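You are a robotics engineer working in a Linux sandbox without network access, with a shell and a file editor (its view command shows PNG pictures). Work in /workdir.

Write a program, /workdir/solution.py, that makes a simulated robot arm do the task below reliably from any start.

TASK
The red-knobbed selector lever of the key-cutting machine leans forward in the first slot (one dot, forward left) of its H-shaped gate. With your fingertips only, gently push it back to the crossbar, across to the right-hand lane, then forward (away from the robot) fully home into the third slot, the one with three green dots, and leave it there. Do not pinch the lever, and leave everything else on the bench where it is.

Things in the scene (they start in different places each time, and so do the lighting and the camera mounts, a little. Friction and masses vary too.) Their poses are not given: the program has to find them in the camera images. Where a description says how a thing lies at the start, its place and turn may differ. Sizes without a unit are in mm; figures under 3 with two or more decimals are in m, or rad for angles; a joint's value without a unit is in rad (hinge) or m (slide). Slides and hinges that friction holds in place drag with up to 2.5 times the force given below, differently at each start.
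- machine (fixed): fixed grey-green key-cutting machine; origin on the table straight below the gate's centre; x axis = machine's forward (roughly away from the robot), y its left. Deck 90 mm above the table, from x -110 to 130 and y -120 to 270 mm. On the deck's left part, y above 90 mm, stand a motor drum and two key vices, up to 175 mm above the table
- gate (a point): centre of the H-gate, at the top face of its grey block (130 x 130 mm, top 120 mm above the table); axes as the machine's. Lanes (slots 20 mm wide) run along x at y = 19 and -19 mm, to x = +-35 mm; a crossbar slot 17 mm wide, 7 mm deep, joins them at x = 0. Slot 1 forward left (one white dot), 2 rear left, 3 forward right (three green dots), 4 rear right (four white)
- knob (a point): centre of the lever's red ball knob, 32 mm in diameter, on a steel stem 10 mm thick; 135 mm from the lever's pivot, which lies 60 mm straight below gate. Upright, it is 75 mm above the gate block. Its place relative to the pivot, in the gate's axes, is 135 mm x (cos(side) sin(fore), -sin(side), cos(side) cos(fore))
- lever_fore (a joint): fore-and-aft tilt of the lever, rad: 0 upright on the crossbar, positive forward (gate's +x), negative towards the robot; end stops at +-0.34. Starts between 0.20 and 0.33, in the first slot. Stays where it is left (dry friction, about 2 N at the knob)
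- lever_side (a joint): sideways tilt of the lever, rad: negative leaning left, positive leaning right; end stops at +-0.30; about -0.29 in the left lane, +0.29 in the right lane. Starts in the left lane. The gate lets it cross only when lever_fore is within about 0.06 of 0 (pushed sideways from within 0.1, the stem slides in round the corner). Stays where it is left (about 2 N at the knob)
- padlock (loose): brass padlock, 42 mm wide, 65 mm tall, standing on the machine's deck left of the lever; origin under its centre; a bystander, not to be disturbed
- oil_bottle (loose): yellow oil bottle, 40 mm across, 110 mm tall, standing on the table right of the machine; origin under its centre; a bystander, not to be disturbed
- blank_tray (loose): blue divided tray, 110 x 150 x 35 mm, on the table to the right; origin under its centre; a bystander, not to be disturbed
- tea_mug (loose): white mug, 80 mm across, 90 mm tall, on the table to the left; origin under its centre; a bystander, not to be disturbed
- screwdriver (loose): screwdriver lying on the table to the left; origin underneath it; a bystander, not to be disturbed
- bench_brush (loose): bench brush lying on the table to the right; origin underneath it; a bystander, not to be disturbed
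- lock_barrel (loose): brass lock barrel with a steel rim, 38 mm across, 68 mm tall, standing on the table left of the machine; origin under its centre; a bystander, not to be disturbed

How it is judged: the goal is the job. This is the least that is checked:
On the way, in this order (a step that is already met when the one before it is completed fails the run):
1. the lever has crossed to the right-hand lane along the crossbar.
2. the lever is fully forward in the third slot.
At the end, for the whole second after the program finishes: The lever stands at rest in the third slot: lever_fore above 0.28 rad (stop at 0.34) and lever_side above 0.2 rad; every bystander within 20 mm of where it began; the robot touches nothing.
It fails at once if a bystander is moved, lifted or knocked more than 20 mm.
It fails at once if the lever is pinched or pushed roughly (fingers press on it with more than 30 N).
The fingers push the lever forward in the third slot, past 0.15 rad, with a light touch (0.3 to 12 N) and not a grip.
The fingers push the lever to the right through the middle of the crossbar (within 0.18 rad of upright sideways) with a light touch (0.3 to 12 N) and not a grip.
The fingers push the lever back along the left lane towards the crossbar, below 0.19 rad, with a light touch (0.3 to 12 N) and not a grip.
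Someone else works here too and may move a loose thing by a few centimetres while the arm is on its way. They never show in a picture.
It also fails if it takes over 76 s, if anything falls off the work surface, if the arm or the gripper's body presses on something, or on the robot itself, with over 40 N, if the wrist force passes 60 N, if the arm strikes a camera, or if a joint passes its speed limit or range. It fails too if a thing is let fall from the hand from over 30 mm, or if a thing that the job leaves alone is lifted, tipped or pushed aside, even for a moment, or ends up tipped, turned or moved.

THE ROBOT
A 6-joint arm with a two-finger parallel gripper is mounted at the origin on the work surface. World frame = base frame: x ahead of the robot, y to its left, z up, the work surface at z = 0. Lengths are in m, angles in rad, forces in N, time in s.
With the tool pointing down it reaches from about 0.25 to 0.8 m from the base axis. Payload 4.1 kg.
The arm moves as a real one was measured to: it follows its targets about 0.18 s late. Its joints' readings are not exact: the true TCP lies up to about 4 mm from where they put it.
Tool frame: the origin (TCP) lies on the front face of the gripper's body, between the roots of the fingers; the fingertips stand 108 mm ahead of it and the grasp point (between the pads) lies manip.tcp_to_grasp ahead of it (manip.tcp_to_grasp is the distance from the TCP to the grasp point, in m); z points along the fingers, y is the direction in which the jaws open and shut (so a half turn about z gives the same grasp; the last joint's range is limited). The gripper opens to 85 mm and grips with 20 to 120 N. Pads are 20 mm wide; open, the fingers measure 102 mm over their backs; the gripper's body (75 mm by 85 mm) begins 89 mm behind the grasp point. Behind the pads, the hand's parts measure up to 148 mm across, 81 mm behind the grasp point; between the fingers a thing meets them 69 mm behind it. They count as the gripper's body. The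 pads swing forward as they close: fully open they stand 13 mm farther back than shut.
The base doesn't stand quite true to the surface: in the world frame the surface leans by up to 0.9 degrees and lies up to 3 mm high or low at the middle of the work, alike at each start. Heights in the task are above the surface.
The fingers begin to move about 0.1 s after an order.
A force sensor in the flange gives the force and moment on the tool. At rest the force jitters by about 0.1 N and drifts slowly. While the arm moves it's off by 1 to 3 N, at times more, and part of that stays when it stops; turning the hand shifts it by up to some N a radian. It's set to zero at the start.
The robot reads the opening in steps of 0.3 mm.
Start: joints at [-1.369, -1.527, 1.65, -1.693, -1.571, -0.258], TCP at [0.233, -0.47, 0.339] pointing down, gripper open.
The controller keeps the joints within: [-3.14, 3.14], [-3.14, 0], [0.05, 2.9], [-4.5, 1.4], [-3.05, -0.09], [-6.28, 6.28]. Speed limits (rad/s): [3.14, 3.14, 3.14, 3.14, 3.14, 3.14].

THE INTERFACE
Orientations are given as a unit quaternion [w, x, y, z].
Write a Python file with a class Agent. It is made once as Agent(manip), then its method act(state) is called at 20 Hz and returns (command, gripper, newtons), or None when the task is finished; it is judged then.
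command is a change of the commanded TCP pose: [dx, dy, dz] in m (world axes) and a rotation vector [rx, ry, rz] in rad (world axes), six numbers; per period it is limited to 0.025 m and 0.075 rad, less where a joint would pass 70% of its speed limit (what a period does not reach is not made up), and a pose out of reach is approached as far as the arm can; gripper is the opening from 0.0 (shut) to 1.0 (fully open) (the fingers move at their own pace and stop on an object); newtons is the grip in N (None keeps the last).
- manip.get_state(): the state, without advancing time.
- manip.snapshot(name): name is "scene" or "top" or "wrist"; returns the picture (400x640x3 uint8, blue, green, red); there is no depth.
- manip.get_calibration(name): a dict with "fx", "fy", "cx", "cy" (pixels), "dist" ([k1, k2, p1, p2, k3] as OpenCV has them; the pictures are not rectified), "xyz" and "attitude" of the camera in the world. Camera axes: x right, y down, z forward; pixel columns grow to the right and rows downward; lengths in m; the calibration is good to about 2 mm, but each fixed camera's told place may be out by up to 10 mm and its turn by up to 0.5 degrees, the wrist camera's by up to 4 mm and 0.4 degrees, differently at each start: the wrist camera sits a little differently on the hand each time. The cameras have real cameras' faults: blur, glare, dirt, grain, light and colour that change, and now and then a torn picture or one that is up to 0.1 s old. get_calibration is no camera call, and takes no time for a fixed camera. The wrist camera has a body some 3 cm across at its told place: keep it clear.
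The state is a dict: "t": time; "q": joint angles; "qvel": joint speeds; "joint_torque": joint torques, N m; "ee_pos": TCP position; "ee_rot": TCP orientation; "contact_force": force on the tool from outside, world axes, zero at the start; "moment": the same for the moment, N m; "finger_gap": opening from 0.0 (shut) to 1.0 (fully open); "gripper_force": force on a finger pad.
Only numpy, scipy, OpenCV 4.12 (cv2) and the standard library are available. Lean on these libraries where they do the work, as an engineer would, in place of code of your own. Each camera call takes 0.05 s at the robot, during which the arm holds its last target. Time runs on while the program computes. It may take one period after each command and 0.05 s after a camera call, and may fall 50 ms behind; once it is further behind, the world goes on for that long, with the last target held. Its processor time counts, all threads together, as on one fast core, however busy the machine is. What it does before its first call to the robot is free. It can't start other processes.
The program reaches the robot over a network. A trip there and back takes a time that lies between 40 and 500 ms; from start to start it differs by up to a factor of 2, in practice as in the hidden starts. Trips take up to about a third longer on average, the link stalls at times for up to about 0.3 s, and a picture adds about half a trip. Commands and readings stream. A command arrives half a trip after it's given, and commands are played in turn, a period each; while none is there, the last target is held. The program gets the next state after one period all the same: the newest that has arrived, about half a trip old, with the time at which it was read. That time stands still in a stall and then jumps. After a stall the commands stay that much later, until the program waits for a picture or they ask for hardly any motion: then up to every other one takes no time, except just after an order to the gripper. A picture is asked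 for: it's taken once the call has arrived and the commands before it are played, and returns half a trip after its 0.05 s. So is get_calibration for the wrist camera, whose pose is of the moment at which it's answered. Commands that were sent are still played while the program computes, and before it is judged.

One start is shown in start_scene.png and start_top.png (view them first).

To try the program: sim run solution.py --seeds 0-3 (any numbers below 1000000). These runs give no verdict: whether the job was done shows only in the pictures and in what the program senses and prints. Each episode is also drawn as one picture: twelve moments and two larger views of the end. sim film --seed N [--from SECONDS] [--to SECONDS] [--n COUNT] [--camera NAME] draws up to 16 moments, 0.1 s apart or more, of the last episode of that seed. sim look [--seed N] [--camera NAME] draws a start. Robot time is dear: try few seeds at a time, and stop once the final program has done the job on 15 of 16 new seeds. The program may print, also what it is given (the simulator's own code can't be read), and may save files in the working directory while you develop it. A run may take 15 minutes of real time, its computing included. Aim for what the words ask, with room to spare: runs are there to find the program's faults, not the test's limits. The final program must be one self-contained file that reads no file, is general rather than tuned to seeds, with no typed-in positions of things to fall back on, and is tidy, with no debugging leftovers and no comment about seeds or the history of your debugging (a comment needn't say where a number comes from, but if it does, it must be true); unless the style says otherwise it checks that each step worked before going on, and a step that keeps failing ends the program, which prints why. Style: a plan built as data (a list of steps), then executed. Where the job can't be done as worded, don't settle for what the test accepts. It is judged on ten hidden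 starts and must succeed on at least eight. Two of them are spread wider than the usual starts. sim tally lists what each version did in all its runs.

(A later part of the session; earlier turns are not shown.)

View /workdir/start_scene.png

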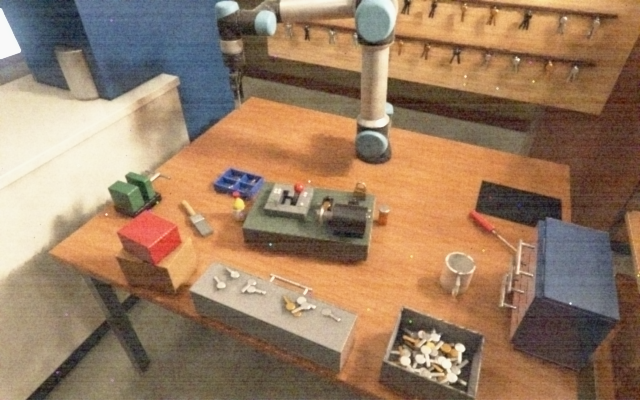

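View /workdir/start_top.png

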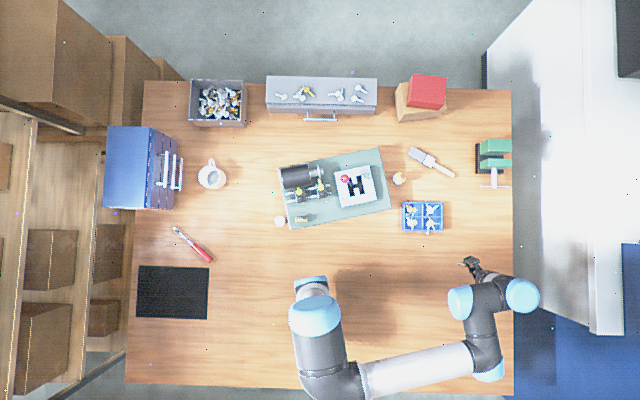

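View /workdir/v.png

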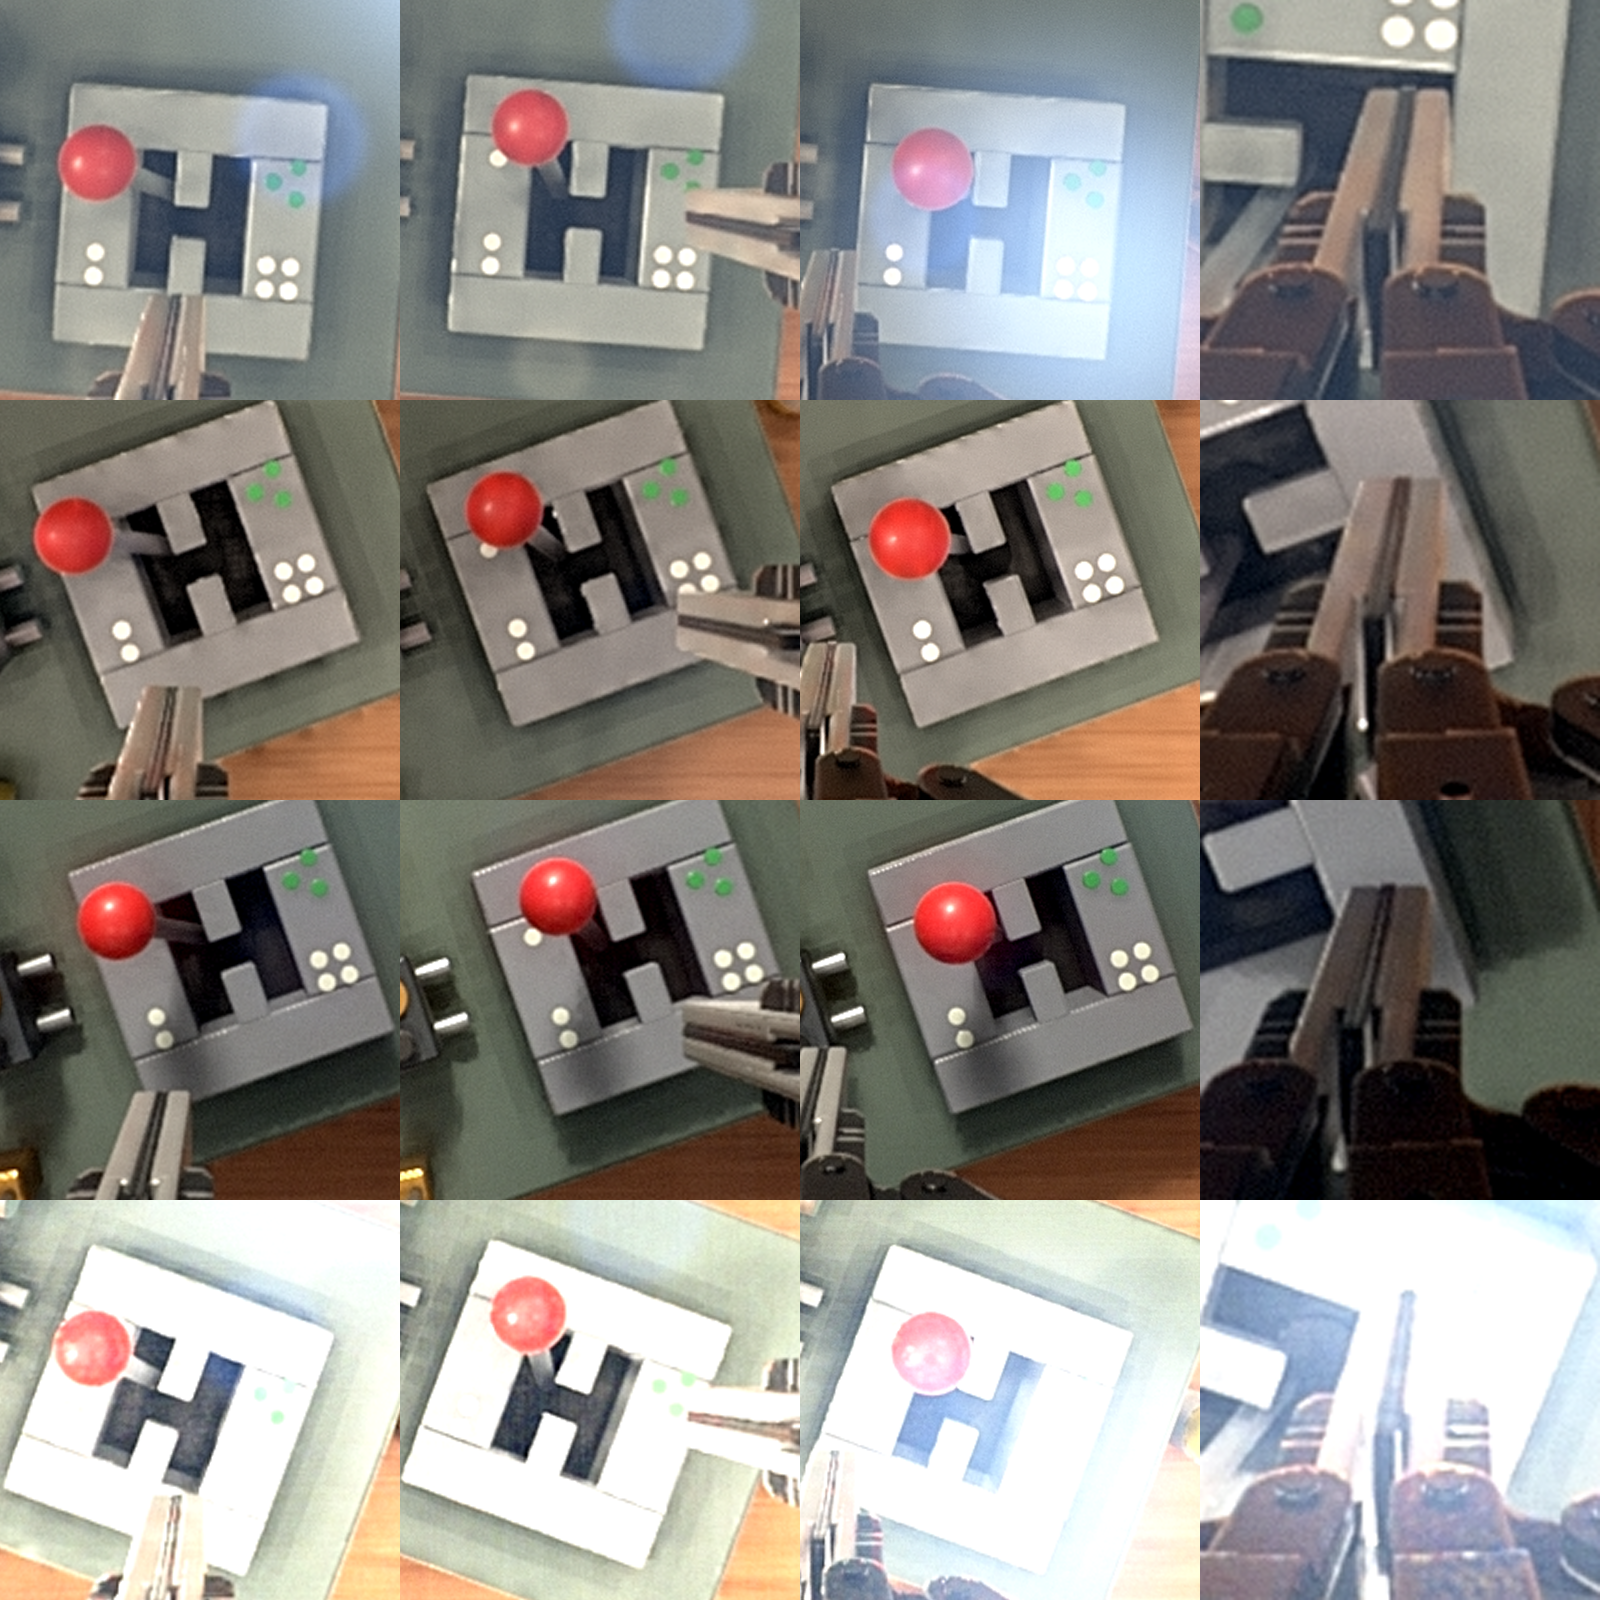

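```bash
cd /workdir; cat > vis.py <<'E'
"""Shift the key-cutting machine's selector lever from slot 1 to slot 3 of its H-gate.

A fixed camera finds the gate roughly. The wrist camera then measures the gate and the knob in
the same picture, so the lever's angles hardly depend on the camera's or the arm's calibration.
Each stroke is made with the flat back of one finger of the shut hand.
"""
from dataclasses import dataclass

import cv2
import numpy as np
from scipy.ndimage import gaussian_filter1d, map_coordinates
from scipy.optimize import least_squares
from scipy.spatial.transform import Rotation

cv2.setNumThreads(1)

# The machine, in m and rad, in the gate's axes.
GATE_HEIGHT = 0.120
BLOCK_HALF = 0.065
LANE_INNER, LANE_OUTER, LANE_END = 0.009, 0.029, 0.035
CROSSBAR_HALF = 0.0085
PIVOT = np.array([0.0, 0.0, -0.060])
LEVER_LENGTH = 0.135
KNOB_RADIUS = 0.016
FORE, SIDE = 0, 1                       # indices into a lever's pair of angles
STOPS = np.array([0.34, 0.30])
FIRST_SLOT = np.array([0.27, -0.29])
UP = np.array([0.0, 0.0, 1.0])


class StepFailed(Exception):
    """A step did not work; the message says why."""


def rotation_from(quaternion):
    return Rotation.from_quat(np.roll(quaternion, -1))


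def knob_at(lever):
    """Centre of the knob in the gate's axes for the angles (fore, side)."""
    fore, side = lever
    return PIVOT + LEVER_LENGTH * np.stack(
        [np.cos(side) * np.sin(fore), -np.sin(side), np.cos(side) * np.cos(fore)], axis=-1)


@dataclass(frozen=True)
class Gate:
    """Pose of the gate in the world."""
    centre: np.ndarray
    yaw: float

    @property
    def rotation(self):
        return Rotation.from_rotvec(self.yaw * UP)

    def to_world(self, points):
        return self.rotation.apply(points) + self.centre

    def to_local(self, points):
        return self.rotation.inv().apply(points - self.centre)


# ---------------------------------------------------------------- vision

class View:
    """An undistorted picture, as brightness and redness, with its camera's pose."""

    def __init__(self, picture, calibration, position, rotation):
        self.matrix = np.array([[calibration["fx"], 0.0, calibration["cx"]],
                                [0.0, calibration["fy"], calibration["cy"]],
                                [0.0, 0.0, 1.0]])
        self.position, self.rotation = position, rotation
        picture = cv2.undistort(cv2.medianBlur(picture, 3), self.matrix, calibration["dist"])
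        blue, green, red = cv2.split(picture.astype(np.float32))
        self.grey = (blue + green + red) / 3
        # Orange wood, brass and blue glare all score near zero.
        self.redness = np.clip(np.minimum(red - green, red - 2 * green + blue), 0, None)

    def project(self, points):
        pixels = (points - self.position) @ self.rotation.as_matrix() @ self.matrix.T
        return pixels[..., :2] / pixels[..., 2:]

    def sample(self, channel, points):
        """Values of a channel where world points appear; NaN outside the picture."""
        column, row = np.moveaxis(self.project(points), -1, 0)
        return map_coordinates(channel, [row, column], order=1, cval=np.nan)

    def onto_level(self, points, height):
        """Slide world points along their lines of sight to the given height."""
        rays = points - self.position
        return self.position + rays * (height - self.position[2]) / rays[..., 2:]

    def plan_view(self, channel, corner, pitch, size):
        """A channel resampled on a level square: rows run along x, columns along y."""
        to_world = np.column_stack([[0, pitch, 0], [pitch, 0, 0], corner - self.position])
        homography = self.matrix @ self.rotation.as_matrix().T @ to_world
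        return cv2.warpPerspective(channel, homography, (size, size), borderMode=cv2.BORDER_REPLICATE,
                                   flags=cv2.INTER_LINEAR | cv2.WARP_INVERSE_MAP)


def band_pass(image, fine, coarse):
    return cv2.GaussianBlur(image, (0, 0), fine) - cv2.GaussianBlur(image, (0, 0), coarse)


def gate_template(yaw, pitch):
    """The gate from above, as in a plan view: a light block with a dark H on a darker deck."""
    half = round(1.25 * BLOCK_HALF / pitch)
    x, y = np.mgrid[-half:half + 1, -half:half + 1] * pitch
    x, y = np.abs(x * np.cos(yaw) + y * np.sin(yaw)), np.abs(y * np.cos(yaw) - x * np.sin(yaw))
    template = np.where(np.maximum(x, y) < BLOCK_HALF, 1.0, 0.5).astype(np.float32)
    template[(x < LANE_END) & (y < LANE_OUTER) & ((y > LANE_INNER) | (x < CROSSBAR_HALF))] = 0.0
    return template


def search_gate(view, around, reach):
    """Rough pose of the gate within `reach` of a place: the best match with a red knob in slot 1."""
    pitch = 0.003
    half = round((reach + 1.25 * BLOCK_HALF) / pitch)
    corner = np.array([around[0] - half * pitch, around[1] - half * pitch, GATE_HEIGHT])
    grey = band_pass(view.plan_view(view.grey, corner, pitch, 2 * half + 1), 0.7, 8)
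    red = band_pass(view.plan_view(view.redness, corner, pitch, 2 * half + 1), 2.5, 8)
    red = cv2.dilate(np.clip(red / 15, 0, 1), np.ones((9, 9), np.uint8))

    best_score, best = -np.inf, None
    for yaw in np.radians(np.arange(-64, 65, 4)):
        template = band_pass(gate_template(yaw, pitch), 0.7, 8)
        match = cv2.matchTemplate(grey, template, cv2.TM_CCOEFF_NORMED)
        _, score, _, (column, row) = cv2.minMaxLoc(match)
        cell = np.array([row, column]) + len(template) // 2
        gate = Gate(corner + np.append(cell * pitch, 0.0), yaw)
        knob = view.onto_level(gate.to_world(knob_at(FIRST_SLOT)), GATE_HEIGHT)
        score += 0.2 * map_coordinates(red, (knob - corner)[:2, None] / pitch, order=0)[0]
        if score > best_score:
            best_score, best = score, gate
    search_gate.score = best_score
    if best_score < 0.5:
        raise StepFailed(f"nothing looks like the gate (best match {best_score:.2f})")
    return best


def gate_outline():
    """Points on the edges of the block's top face, and their normals, pointing onto the face."""
    quarter = [((BLOCK_HALF, 0), (BLOCK_HALF, BLOCK_HALF), (-1, 0)),
               ((0, BLOCK_HALF), (BLOCK_HALF, BLOCK_HALF), (0, -1)),
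               ((0, LANE_OUTER), (LANE_END, LANE_OUTER), (0, 1)),
               ((LANE_END, LANE_INNER), (LANE_END, LANE_OUTER), (1, 0)),
               ((CROSSBAR_HALF, LANE_INNER), (LANE_END, LANE_INNER), (0, -1)),
               ((CROSSBAR_HALF, 0), (CROSSBAR_HALF, LANE_INNER), (1, 0))]
    points, normals = [], []
    for start, end, normal in quarter:
        count = round(np.linalg.norm(np.subtract(end, start)) / 0.003)
        for point in np.linspace(start, end, count + 1)[1:-1]:
            for mirror in ((1, 1), (1, -1), (-1, 1), (-1, -1)):
                points.append(np.append(point * mirror, 0.0))
                normals.append(np.append(np.multiply(normal, mirror), 0.0))
    return np.array(points), np.array(normals)


def find_edges(view, channel, points, normals, reach):
    """Where the channel rises most steeply along each normal, and which of those rises are clear."""
    offsets = np.arange(-reach, reach, 0.0001)
    lines = points[:, None] + offsets[:, None] * normals[:, None]
    slopes = np.nan_to_num(gaussian_filter1d(view.sample(channel, lines), 5, order=1, mode="nearest"))
    steepest, strength = slopes.argmax(axis=1), slopes.max(axis=1)
    clear = strength > 0.15 * np.percentile(strength, 75)
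    return lines[np.arange(len(lines)), steepest], clear


def fit_gate(view, gate):
    """Refine the gate's pose on the edges of its block and slots."""
    points, normals = gate_outline()
    grey = cv2.GaussianBlur(view.grey, (0, 0), 0.7)

    def misfit(pose, edges, used):
        trial = Gate(pose[:3], pose[3])
        local = trial.to_local(view.onto_level(edges[used], pose[2]))
        # pose[4]: how far blur and bevels shift every edge onto the face.
        return ((local - points[used]) * normals[used]).sum(axis=1) - pose[4]

    pose = np.array([*gate.centre, gate.yaw, 0.0])
    for reach, scale in ((0.009, 0.002), (0.004, 0.0007), (0.003, 0.0004)):
        edges, clear = find_edges(view, grey, gate.to_world(points), gate.rotation.apply(normals), reach)
        if clear.sum() < len(points) / 3:
            raise StepFailed("the gate's edges are not visible")
        pose = least_squares(misfit, pose, args=(edges, clear), loss="cauchy", f_scale=scale,
                             x_scale=[1, 1, 3, 15, 1], ftol=1e-4, gtol=None, max_nfev=15).x
        gate = Gate(pose[:3], pose[3])
    agreeing = np.sum(np.abs(misfit(pose, edges, clear)) < 0.0008) / len(points)
    fit_gate.info = (agreeing, pose[4], edges[clear], np.abs(misfit(pose, edges, clear)) < 0.0008)
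    if agreeing < 0.45 or abs(gate.centre[2] - GATE_HEIGHT) > 0.02:
        raise StepFailed(f"the gate's outline fits badly ({agreeing:.0%} of its edges)")
    return gate


def knob_rim(view, centres, count):
    """Unit vectors from each knob centre to points round its outline as the camera sees it."""
    sight = centres - view.position
    first = np.cross(sight, [1.0, 0.0, 0.0])
    second = np.cross(sight, first)
    first, second = (v / np.linalg.norm(v, axis=-1, keepdims=True) for v in (first, second))
    angles = np.linspace(0, 2 * np.pi, count, endpoint=False)[:, None]
    return np.cos(angles) * first[..., None, :] + np.sin(angles) * second[..., None, :]


def fit_lever(view, gate):
    """The lever's angles (fore, side), from the outline of its red knob."""
    redness = cv2.GaussianBlur(view.redness, (0, 0), 0.7)
    grid = np.mgrid[-0.40:0.41:0.02, -0.36:0.37:0.02].reshape(2, -1)
    centres = gate.to_world(knob_at(grid))
    rims = KNOB_RADIUS * knob_rim(view, centres, 16)
    inside, outside = (np.nan_to_num(view.sample(redness, centres[:, None] + k * rims)) for k in (0.8, 1.2))
    contrast = (inside - outside).mean(axis=1)
    if contrast.max() < 5:
        raise StepFailed("the red knob is not visible")

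    def misfit(guess, rays):
        sight = gate.to_world(knob_at(guess[:2])) - view.position
        return np.linalg.norm(np.cross(rays, sight), axis=1) - guess[2]

    guess = np.append(grid[:, contrast.argmax()], KNOB_RADIUS)
    for reach in (0.005, 0.003):
        centre = gate.to_world(knob_at(guess[:2]))
        rim = knob_rim(view, centre, 72)
        edges, clear = find_edges(view, redness, centre + KNOB_RADIUS * rim, -rim, reach)
        rays = edges[clear] - view.position
        rays /= np.linalg.norm(rays, axis=1, keepdims=True)
        guess = least_squares(misfit, guess, args=(rays,), loss="cauchy", f_scale=0.0004,
                              x_scale=[7, 7, 1], ftol=1e-4, gtol=None, max_nfev=15).x
    agreeing = np.sum(np.abs(misfit(guess, rays)) < 0.0007) / len(rim)
    fit_lever.info = (agreeing, guess[2], contrast.max(), edges[clear])
    if agreeing < 0.55 or abs(guess[2] - KNOB_RADIUS) > 0.002:
        raise StepFailed(f"the knob's outline fits badly ({agreeing:.0%} of its rim)")
    return guess[:2]
E
cat > tv.py <<'E'
import pickle,glob,time,sys
from vis import *
rows=[]
for f in sorted(glob.glob('data/p1_*')):
    L=pickle.load(open(f,'rb')); print(f); r=[]
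    for n,im,c,st in L:
        t=time.process_time()
        v=View(im,c,c['xyz'],rotation_from(c['attitude']))
        o=cv2.undistort(im,v.matrix,c['dist'])
        try:
            if n!='wrist':
                g=search_gate(v,(0.55,0),0.3); print(n,g.centre.round(4),round(g.yaw,3),round(search_gate.score,2),round(time.process_time()-t,3))
                if n=='top': g0=g
                continue
            if not r: g0=search_gate(v,g0.centre,0.06); print('  search',g0, search_gate.score)
            g=fit_gate(v,g0)
            if not r: g0=g
            for p,k in zip(v.project(fit_gate.info[2]),fit_gate.info[3]): o[int(p[1]+.5)%400,int(p[0]+.5)%640]=(0,255,0) if k else (255,0,255)
            l=fit_lever(v,g)
            print(n,g.centre.round(4),round(g.yaw,3),np.round(fit_gate.info[:2],4),l.round(3),np.round(fit_lever.info[:3],4),round(time.process_time()-t,3))
        except StepFailed as e: print(n,e)
        r.append(o)
E
python3 tv.py
```

```text
data/p1_17992140770.pkl
top [0.571 0.024 0.12 ] -0.07 1.09 0.034
scene [0.568 0.033 0.12 ] -0.07 1.05 0.032
  search Gate(centre=array([0.559, 0.018, 0.12 ]), yaw=np.float64(-0.06981317007977318)) 1.0716527
wrist [0.5585 0.0187 0.117 ] -0.078 [8.732e-01 1.000e-04] [ 0.279 -0.287] [1.000000e+00 1.560000e-02 1.063967e+02] 0.053
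wrist [0.5634 0.0199 0.1163] -0.079 [0.9239 0.    ] [ 0.281 -0.283] [1.000000e+00 1.570000e-02 1.116207e+02] 0.031
wrist [0.5636 0.0199 0.1168] -0.079 [6.051e-01 1.000e-04] [ 0.272 -0.283] [1.000000e+00 1.570000e-02 1.103887e+02] 0.032
wrist [0.5584 0.0189 0.1177] -0.081 [8.841e-01 2.000e-04] [ 0.278 -0.285] [1.00000e+00 1.55000e-02 6.04005e+01] 0.028
wrist the knob's outline fits badly (28% of its rim)
data/p1_17992140773.pkl
top [0.457 0.009 0.12 ] 0.349 1.11 0.032
scene [0.469 0.018 0.12 ] 0.349 1.05 0.031
  search Gate(centre=array([0.46 , 0.015, 0.12 ]), yaw=np.float64(0.3490658503988659)) 1.0884932
wrist [0.4584 0.0145 0.1176] 0.349 [8.877e-01 1.000e-04] [ 0.281 -0.289] [9.861000e-01 1.560000e-02 1.288723e+02] 0.051
wrist [0.4596 0.0163 0.1176] 0.349 [ 0.8696 -0.    ] [ 0.284 -0.287] [8.88900e-01 1.54000e-02 1.22139e+02] 0.029
wrist [0.4625 0.0183 0.123 ] 0.347 [ 5.326e-01 -3.000e-04] [ 0.264 -0.285] [1.000000e+00 1.530000e-02 1.330988e+02] 0.031
wrist [0.4592 0.0144 0.1184] 0.348 [9.239e-01 1.000e-04] [ 0.276 -0.282] [1.000000e+00 1.560000e-02 1.551305e+02] 0.028
wrist the knob's outline fits badly (40% of its rim)
data/p1_17992140774.pkl
top [ 0.604 -0.024  0.12 ] 0.349 1.07 0.03
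scene [ 0.631 -0.033  0.12 ] 0.279 0.99 0.029
  search Gate(centre=array([ 0.613, -0.039,  0.12 ]), yaw=np.float64(0.3490658503988659)) 1.0322918
wrist [ 0.6105 -0.039   0.1177] 0.341 [8.841e-01 1.000e-04] [ 0.276 -0.29 ] [9.861000e-01 1.570000e-02 1.392693e+02] 0.049
wrist [ 0.6109 -0.0415  0.1177] 0.34 [ 8.225e-01 -1.000e-04] [ 0.276 -0.287] [9.306000e-01 1.580000e-02 1.363313e+02] 0.026
wrist the gate's outline fits badly (43% of its edges)
wrist [ 0.6113 -0.039   0.1189] 0.34 [8.732e-01 1.000e-04] [ 0.271 -0.286] [9.861000e-01 1.570000e-02 1.434313e+02] 0.028
wrist the knob's outline fits badly (33% of its rim)
data/p1_17992140779.pkl
top [ 0.52  -0.036  0.12 ] -0.349 1.12 0.03
scene [ 0.502 -0.039  0.12 ] -0.349 1.04 0.029
  search Gate(centre=array([ 0.514, -0.042,  0.12 ]), yaw=np.float64(-0.3490658503988659)) 1.0300786
wrist [ 0.5139 -0.0403  0.1181] -0.354 [ 8.768e-01 -5.000e-04] [ 0.213 -0.284] [9.16700e-01 1.49000e-02 9.86002e+01] 0.048
wrist [ 0.5173 -0.0401  0.1169] -0.355 [ 8.804e-01 -3.000e-04] [ 0.221 -0.288] [9.306000e-01 1.500000e-02 1.113034e+02] 0.028
wrist [ 0.5246 -0.0349  0.1304] -0.356 [5.616e-01 4.000e-04] [ 0.193 -0.267] [9.44400e-01 1.40000e-02 9.03742e+01] 0.031
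wrist [ 0.5137 -0.0406  0.1167] -0.355 [ 6.667e-01 -6.000e-04] [ 0.218 -0.281] [1.00000e+00 1.51000e-02 6.06161e+01] 0.026
wrist the knob's outline fits badly (28% of its rim)
```

```bash
cd /workdir; python3 - <<'E'
s=open('vis.py').read()
s=''.join(l for l in s.splitlines(True) if '.info =' not in l and 'search_gate.score' not in l)
a=s.index('def fit_gate'); b=s.index('def knob_rim')
s=s[:a]+'''def fit_gate(view, gate, height_known):
    """Refine the gate's pose on the edges of its block and slots."""
    points, normals = gate_outline()
    # Where the camera sees an outer wall of the block, that wall's foot could pass for the edge.
    outer = np.isclose(np.abs(points).max(axis=1), BLOCK_HALF)
    wall_shows = ((gate.to_local(view.position) - points) * normals).sum(axis=1) < 0
    points, normals = points[~(outer & wall_shows)], normals[~(outer & wall_shows)]
    grey = cv2.GaussianBlur(view.grey, (0, 0), 0.7)
    height = gate.centre[2]

    def gate_of(pose):
        return Gate(np.append(pose[:2], height if height_known else pose[4]), pose[2])

    def misfit(pose, edges, used):
        trial = gate_of(pose)
        local = trial.to_local(view.onto_level(edges[used], trial.centre[2]))
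        return ((local - points[used]) * normals[used]).sum(axis=1) - pose[3]

    # x, y, yaw, the shift that blur and bevels give every edge, and the height if it is sought.
    pose = np.array([*gate.centre[:2], gate.yaw, 0.0] + ([] if height_known else [height]))
    for reach, scale in ((0.012, 0.002), (0.004, 0.0007), (0.003, 0.0004)):
        edges, clear = find_edges(view, grey, gate.to_world(points), gate.rotation.apply(normals), reach)
        if clear.mean() < 0.4:
            raise StepFailed("the gate's edges are not visible")
        pose = least_squares(misfit, pose, args=(edges, clear), loss="cauchy", f_scale=scale,
                             x_scale="jac", ftol=1e-4, gtol=None, max_nfev=15).x
        gate = gate_of(pose)
    agreeing = np.sum(np.abs(misfit(pose, edges, clear)) < 0.0008) / len(points)
    if agreeing < (0.4 if height_known else 0.6) or abs(gate.centre[2] - GATE_HEIGHT) > 0.02:
        raise StepFailed(f"the gate's outline fits badly ({agreeing:.0%} of its edges)")
    return gate


'''+s[b:]
s=s.replace('''UP = np.array([0.0, 0.0, 1.0])
''','''PUSH_AXES = np.array([[1.0, 0.0, 0.0], [0.0, -1.0, 0.0]])   # the way each angle grows
UP = np.array([0.0, 0.0, 1.0])

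# The hand and its motion.
PERIOD = 0.05
FINGER_LENGTH = 0.108                   # TCP to fingertips
FINGER_THICKNESS = 0.008
GRIP_FORCE = 20.0
TIP_BELOW_KNOB = 0.011                  # below the knob's centre, while pushing
HOVER_HEIGHT = 0.110                    # fingertips above the gate, clear of the upright knob
SURVEY_HEIGHT = 0.160
STANDOFF = 0.011                        # finger to knob, on the way down and up
TRAVEL_SPEED, NEAR_SPEED, PUSH_SPEED, CREEP_SPEED = 0.25, 0.05, 0.018, 0.002
TURN_SPEED = 0.8
SETTLE_TIME = 0.4
BLOCKED_FORCE = 10.0
STOP_FORCE = 2.5
ATTEMPTS = 3
TIME_LIMIT = 72.0
''')
s+='''

# ---------------------------------------------------------------- motion

class Arm:
    """Moves of the downward-pointing hand, as generators of one command per period."""

    def __init__(self, state):
        self.state = state
        self.position = state["ee_pos"].copy()          # as commanded
        self.rotation = rotation_from(state["ee_rot"])

    @property
    def tip(self):
        return self.position - FINGER_LENGTH * UP

    def advance(self, shift, turn=(0.0, 0.0, 0.0)):
        self.position = self.position + shift
        self.rotation = Rotation.from_rotvec(turn) * self.rotation
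        return np.concatenate([shift, turn])

    def hold(self, seconds):
        for _ in range(round(seconds / PERIOD)):
            yield np.zeros(6)

    def rest(self):
        """Wait until the arm has caught up with its commands; return the force it then reads."""
        yield from self.hold(SETTLE_TIME)
        for _ in range(round(1.5 / PERIOD)):
            if (np.linalg.norm(self.state["ee_pos"] - self.position) < 0.001
                    and np.abs(self.state["qvel"]).max() < 0.01):
                break
            yield np.zeros(6)
        return self.state["contact_force"].copy()

    def travel(self, tip, yaw, speed):
        """Smooth straight move of the fingertips through free space, turning the hand to a yaw."""
        shift = tip - self.tip
        turn = (Rotation.from_euler("xz", [np.pi, yaw]) * self.rotation.inv()).as_rotvec()
        seconds = max(np.linalg.norm(shift) / speed, np.linalg.norm(turn) / TURN_SPEED, 0.4)
        for share in np.diff(eased(seconds)):
            yield self.advance(share * shift, share * turn)

    def follow(self, path, length, speed, free_force):
        """Take the fingertips along path(0..1), giving up if something resists."""
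        for share in eased(max(length / speed, 0.3))[1:]:
            force = np.linalg.norm(self.state["contact_force"] - free_force)
            if force > BLOCKED_FORCE:
                raise StepFailed(f"the fingers met {force:.0f} N of resistance")
            yield self.advance(path(share) - self.tip)

    def slide(self, shift, speed, free_force):
        start = self.tip
        yield from self.follow(lambda share: start + share * shift, np.linalg.norm(shift), speed, free_force)

    def creep(self, direction, limit):
        for i in range(round(limit / CREEP_SPEED / PERIOD)):
            if i == 0:
                base = self.state["contact_force"].copy()
            if (base - self.state["contact_force"]) @ direction > 4:
                break
            yield self.advance(direction * CREEP_SPEED * PERIOD)


def eased(seconds):
    """Progress from 0 to 1, a value per period, starting and ending at rest."""
    return (1 - np.cos(np.linspace(0, np.pi, int(np.ceil(seconds / PERIOD)) + 1))) / 2


# ---------------------------------------------------------------- the plan

@dataclass(frozen=True)
class Stroke:
    """One push of the lever."""
    axis: int           # the angle it changes
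    goal: float         # where that angle is to end; at an end stop, the stop is felt for
    tolerance: float
    hand_yaw: float     # to the gate: a finger's back faces the knob and the camera the gate


PLAN = [
    ("find the machine", "find_machine", ()),
    ("measure the gate", "measure_gate", ()),
    ("push back to the crossbar", "push", (Stroke(FORE, 0.0, 0.035, -np.pi / 2),)),
    ("push across to the right-hand lane", "push", (Stroke(SIDE, STOPS[SIDE], 0.035, 0.0),)),
    ("push forward into the third slot", "push", (Stroke(FORE, STOPS[FORE], 0.035, np.pi / 2),)),
]


class Agent:
    def __init__(self, manip):
        self.manip = manip
        self.calibrations = {name: manip.get_calibration(name) for name in ("top", "scene", "wrist")}
        self.arm = Arm(manip.get_state())
        to_tool, wrist = self.arm.rotation.inv(), self.calibrations["wrist"]
        self.camera_offset = to_tool.apply(wrist["xyz"] - self.arm.position)
        self.camera_rotation = to_tool * rotation_from(wrist["attitude"])
        self.gate = self.lever = None
        self.commands = self.execute(PLAN)

    def act(self, state):
        self.arm.state = state
        command = next(self.commands, None)
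        return None if command is None else (command, 0.0, GRIP_FORCE)

    def execute(self, plan):
        for name, action, arguments in plan:
            for attempt in range(ATTEMPTS):
                try:
                    yield from getattr(self, action)(attempt, *arguments)
                    break
                except StepFailed as failure:
                    print(f"{name}: {failure}")
            else:
                print(f"Giving up: could not {name}.")
                return
        print("Done: lever at fore {:.3f}, side {:.3f} rad.".format(*self.lever))

    def fixed_view(self, name):
        calibration = self.calibrations[name]
        return View(self.manip.snapshot(name), calibration, calibration["xyz"],
                    rotation_from(calibration["attitude"]))

    def wrist_view(self):
        picture = self.manip.snapshot("wrist")
        state = self.manip.get_state()
        hand = rotation_from(state["ee_rot"])
        return View(picture, self.calibrations["wrist"], state["ee_pos"] + hand.apply(self.camera_offset),
                    hand * self.camera_rotation)

    def look(self):
        """Measure the gate and the lever from where the hand rests."""
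        for attempts_left in reversed(range(ATTEMPTS)):
            view = self.wrist_view()
            try:
                gate = fit_gate(view, self.gate, height_known=True)
                self.gate, self.lever = gate, fit_lever(view, gate)
                return
            except StepFailed:
                if not attempts_left:
                    raise

    def find_machine(self, attempt):
        self.gate = search_gate(self.fixed_view(("top", "scene")[attempt % 2]), (0.55, 0.0), 0.3)
        yield from ()

    def measure_gate(self, attempt):
        yaw = self.gate.yaw - np.pi / 2
        camera = Rotation.from_euler("xz", [np.pi, yaw]).apply(self.camera_offset) * [1, 1, 0]
        yield from self.arm.travel(self.gate.centre + SURVEY_HEIGHT * UP - camera, yaw, TRAVEL_SPEED)
        yield from self.arm.rest()
        view = self.wrist_view()
        gate = fit_gate(view, search_gate(view, self.gate.centre, 0.06), height_known=False)
        self.gate, self.lever = gate, fit_lever(view, gate)

    def tip_behind(self, lever, direction, gap):
        """Fingertip place at which a finger's back is `gap` short of the knob."""
        return self.gate.to_world(knob_at(lever) - TIP_BELOW_KNOB * UP
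                                  - (KNOB_RADIUS + FINGER_THICKNESS + gap) * direction)

    def sweep(self, axis, angle, speed, free_force):
        """With a finger on the knob, follow the knob's arc until the lever has the angle."""
        start, lever = self.arm.tip, self.lever
        change = np.eye(2)[axis] * (angle - lever[axis])

        def path(share):
            return start + self.gate.rotation.apply(knob_at(lever + share * change) - knob_at(lever))

        yield from self.arm.follow(path, LEVER_LENGTH * np.linalg.norm(change), speed, free_force)

    def push(self, attempt, stroke):
        arm, axis = self.arm, stroke.axis
        sense = np.sign(stroke.goal - self.lever[axis])
        direction = sense * PUSH_AXES[axis]
        hover = self.tip_behind(self.lever, direction, STANDOFF)
        hover[2] = self.gate.centre[2] + HOVER_HEIGHT
        yield from arm.travel(hover, self.gate.yaw + stroke.hand_yaw, TRAVEL_SPEED / 2)
        free_force = yield from arm.rest()
        self.look()
        ahead = self.gate.rotation.apply(direction)
        try:
            yield from arm.slide(self.tip_behind(self.lever, direction, STANDOFF) - arm.tip, NEAR_SPEED, free_force)
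            yield from arm.slide(STANDOFF * ahead, PUSH_SPEED, free_force)
            yield from self.sweep(axis, stroke.goal - sense * 0.07, PUSH_SPEED, free_force)
            yield from arm.rest()
            self.look()
            at_stop = abs(stroke.goal) == STOPS[axis]
            yield from self.sweep(axis, stroke.goal - sense * 0.025 * at_stop, PUSH_SPEED / 2, free_force)
            yield from arm.rest()
            self.look()
            if at_stop:
                yield from arm.creep(ahead, 0.005)
                yield from arm.hold(0.6)
        finally:
            yield from arm.travel(arm.tip - STANDOFF * ahead, self.gate.yaw + stroke.hand_yaw, NEAR_SPEED)
            yield from arm.travel(np.append(arm.tip[:2], hover[2]), self.gate.yaw + stroke.hand_yaw, 2 * NEAR_SPEED)
        yield from arm.rest()
        self.look()
        if abs(self.lever[axis] - stroke.goal) > stroke.tolerance:
            raise StepFailed(f"the lever stands at {self.lever[axis]:.3f} rad, not {stroke.goal:.3f}")
'''
open('solution.py','w').write(s)
E
cat > devtail.py <<'E'


import pickle as _pk, time as _tm
_Base = Agent
class _M:
    def __init__(s, m): s.m = m; s.pics = []
    def __getattr__(s, k): return getattr(s.m, k)
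    def snapshot(s, n):
        im = s.m.snapshot(n); s.pics.append((n, im, s.m.get_state())); return im
_fl = fit_lever
_views = []
def fit_lever(view, gate):
    try: l = _fl(view, gate)
    except StepFailed as e: print('   !', e); raise
    print('   t %.1f gate' % _A.arm.state['t'], gate.centre.round(4), round(gate.yaw, 3), 'lever', l.round(3), 'tip-knob', ((gate.to_local(_A.arm.tip) - knob_at(l)) * 1000).round(1))
    return l
_fg = fit_gate
def fit_gate(view, gate, **k):
    _views.append((len(_A.manip.pics) - 1, view.position, view.rotation.as_quat(), gate.centre, gate.yaw, k))
    try: return _fg(view, gate, **k)
    except StepFailed as e: print('   !', e); raise
class Agent(_Base):
    def __init__(s, m):
        global _A
        _A = s; s.log = []
        _Base.__init__(s, _M(m))
    def act(s, st):
        r = _Base.act(s, st)
        s.log.append(np.r_[st['t'], st['ee_pos'], s.arm.position, st['contact_force'], st['gripper_force'], st['finger_gap']])
        if r is None:
            name = 'data/r_%d_%d.pkl' % (_tm.time(), abs(s.gate.centre[0] * 1e4) if s.gate else 0)
            _pk.dump(dict(log=np.array(s.log), pics=s.manip.pics, cal=s.calibrations, views=_views, gate=(s.gate.centre, s.gate.yaw)), open(name, 'wb')); print(name)
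        return r
E
cat solution.py devtail.py > dev.py; sim run dev.py --seeds 0-1; python3 -c "import matplotlib"
```

```text
seed 0: ran (44.29 s, 0.12 s of it while the program computed)
  peaks (forces smoothed over 0.04 s; joint_speed as a share of its limit): {'wrist_N': 8.34, 'joint_speed': 0.44}
  printed:
       t 3.4 gate [ 0.5141 -0.0358  0.1169] -0.354 lever [ 0.214 -0.285] tip-knob [-8.  31.8 96.5]
       t 5.1 gate [ 0.5137 -0.036   0.1169] -0.354 lever [ 0.211 -0.287] tip-knob [35.7 -0.  43.4]
       t 8.8 gate [ 0.5134 -0.0356  0.1169] -0.354 lever [ 0.072 -0.287] tip-knob [ 24.2  -0.3 -11. ]
       t 10.6 gate [ 0.5134 -0.0356  0.1169] -0.355 lever [-0.002 -0.287] tip-knob [ 24.4  -0.2 -11. ]
       t 12.5 gate [ 0.5138 -0.0358  0.1169] -0.355 lever [-0.001 -0.287] tip-knob [34.8 -0.1 40.5]
       t 15.4 gate [ 0.5131 -0.0401  0.1169] -0.357 lever [-0.001 -0.282] tip-knob [-0.9 39.8 40.3]
       t 21.7 gate [ 0.5129 -0.0398  0.1169] -0.354 lever [-0.001  0.244] tip-knob [  0.4  25.7 -10.5]
       t 23.0 gate [ 0.5128 -0.0398  0.1169] -0.353 lever [-0.001  0.273] tip-knob [  0.3  25.5 -10.6]
       t 28.2 gate [ 0.513  -0.0396  0.1169] -0.354 lever [-0.     0.313] tip-knob [ 0.2 36.3 41.5]
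       t 31.5 gate [ 0.517  -0.0403  0.1169] -0.355 lever [0.009 0.311] tip-knob [-40.2  -1.   41.5]
       t 36.0 gate [ 0.5172 -0.0404  0.1169] -0.355 lever [0.277 0.313] tip-knob [-25.1   0.3 -10.7]
       t 37.4 gate [ 0.5172 -0.0404  0.1169] -0.355 lever [0.316 0.313] tip-knob [-25.2   0.2 -10.6]
       t 42.5 gate [ 0.5168 -0.0404  0.1169] -0.354 lever [0.347 0.312] tip-knob [-34.6   0.4  49.2]
    Done: lever at fore 0.347, side 0.312 rad.
    data/r_1799214380_5168.pkl
seed 1: ran (49.53 s, 0.07 s of it while the program computed)
  peaks (forces smoothed over 0.04 s; joint_speed as a share of its limit): {'wrist_N': 10.17, 'joint_speed': 0.4}
  printed:
       t 3.5 gate [ 0.6125 -0.0385  0.1176] 0.34 lever [ 0.275 -0.287] tip-knob [-24.7  46.2  97.8]
       t 5.3 gate [ 0.6122 -0.0388  0.1176] 0.34 lever [ 0.273 -0.293] tip-knob [35.7 -0.6 45.5]
       t 9.4 gate [ 0.6122 -0.0387  0.1176] 0.34 lever [ 0.089 -0.295] tip-knob [ 21.5  -0.4 -10.7]
       t 11.5 gate [ 0.6123 -0.0387  0.1176] 0.341 lever [-0.001 -0.295] tip-knob [ 21.6  -0.4 -10.7]
       t 13.3 gate [ 0.6123 -0.0386  0.1176] 0.34 lever [-0.001 -0.294] tip-knob [32.5 -0.3 40.8]
       t 16.3 gate [ 0.6107 -0.0398  0.1176] 0.339 lever [-0.002 -0.288] tip-knob [ 2.  36.4 40.6]
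    push across to the right-hand lane: the fingers met 10 N of resistance
       t 21.6 gate [ 0.6107 -0.0398  0.1176] 0.339 lever [-0.002 -0.163] tip-knob [-0.1 51.3 36.8]
       t 27.0 gate [ 0.6105 -0.0394  0.1176] 0.34 lever [-0.006  0.211] tip-knob [  0.6  21.1 -11.6]
       t 28.7 gate [ 0.6104 -0.0394  0.1176] 0.34 lever [-0.006  0.276] tip-knob [  0.7  21.1 -11.5]
       t 33.7 gate [ 0.6102 -0.0394  0.1176] 0.338 lever [-0.003  0.306] tip-knob [ 0.4 31.  41.3]
       t 36.6 gate [ 0.6112 -0.0412  0.1176] 0.341 lever [0.002 0.308] tip-knob [-35.9   2.3  41.3]
       t 41.1 gate [ 0.6112 -0.0412  0.1176] 0.339 lever [0.259 0.31 ] tip-knob [-22.6   0.3 -11.3]
       t 42.7 gate [ 0.6112 -0.0412  0.1176] 0.34 lever [0.314 0.31 ] tip-knob [-22.5   0.4 -11.3]
       t 47.8 gate [ 0.6111 -0.0415  0.1176] 0.341 lever [0.336 0.308] tip-knob [-31.    0.3  48.5]
    Done: lever at fore 0.336, side 0.308 rad.
    data/r_1799214384_6111.pkl
seed 0 drawn, picture: /workdir/pics/film_7_0.png
seed 1 drawn, picture: /workdir/pics/film_7_1.png
2 run
Traceback (most recent call last):
  File "<string>", line 1, in <module>
    import matplotlib
ModuleNotFoundError: No module named 'matplotlib'
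```

```bash
cd /workdir; cat > plot.py <<'E'
import pickle,sys,cv2,numpy as np
out=[]
for f in sys.argv[1:]:
    D=pickle.load(open(f,'rb')); L=D['log']; c,y=D['gate']
    R=np.array([[np.cos(y),np.sin(y),0],[-np.sin(y),np.cos(y),0],[0,0,1]])
    F=L[:,7:10]@R.T; P=(L[:,1:4]-c)@R.T-[0,0,.108]
    W=1900;im=np.full((520,W,3),255,np.uint8); T=L[:,0]*W/L[-1,0]
    for k in range(-14,15,2):
        cv2.line(im,(0,170-k*12),(W,170-k*12),(220,)*3); cv2.putText(im,str(k),(0,170-k*12),0,.35,(0,0,0))
    for t in range(0,int(L[-1,0]),2):
        x=int(t*W/L[-1,0]); cv2.line(im,(x,0),(x,520),(230,)*3); cv2.putText(im,str(t),(x,515),0,.4,(0,0,0))
    for i,col in enumerate([(0,0,255),(0,160,0),(255,0,0)]):
        cv2.polylines(im,[np.c_[T,170-F[:,i]*12].astype(np.int32)],0,col,1)
        cv2.polylines(im,[np.c_[T,450-np.clip(P[:,i],-.1,.13)*800].astype(np.int32)],0,col,1)
    out.append(im)
cv2.imwrite('v.png',np.vstack(out))
E
python3 plot.py data/r_*
```

View /workdir/v.png

View /workdir/pics/film_7_1.png

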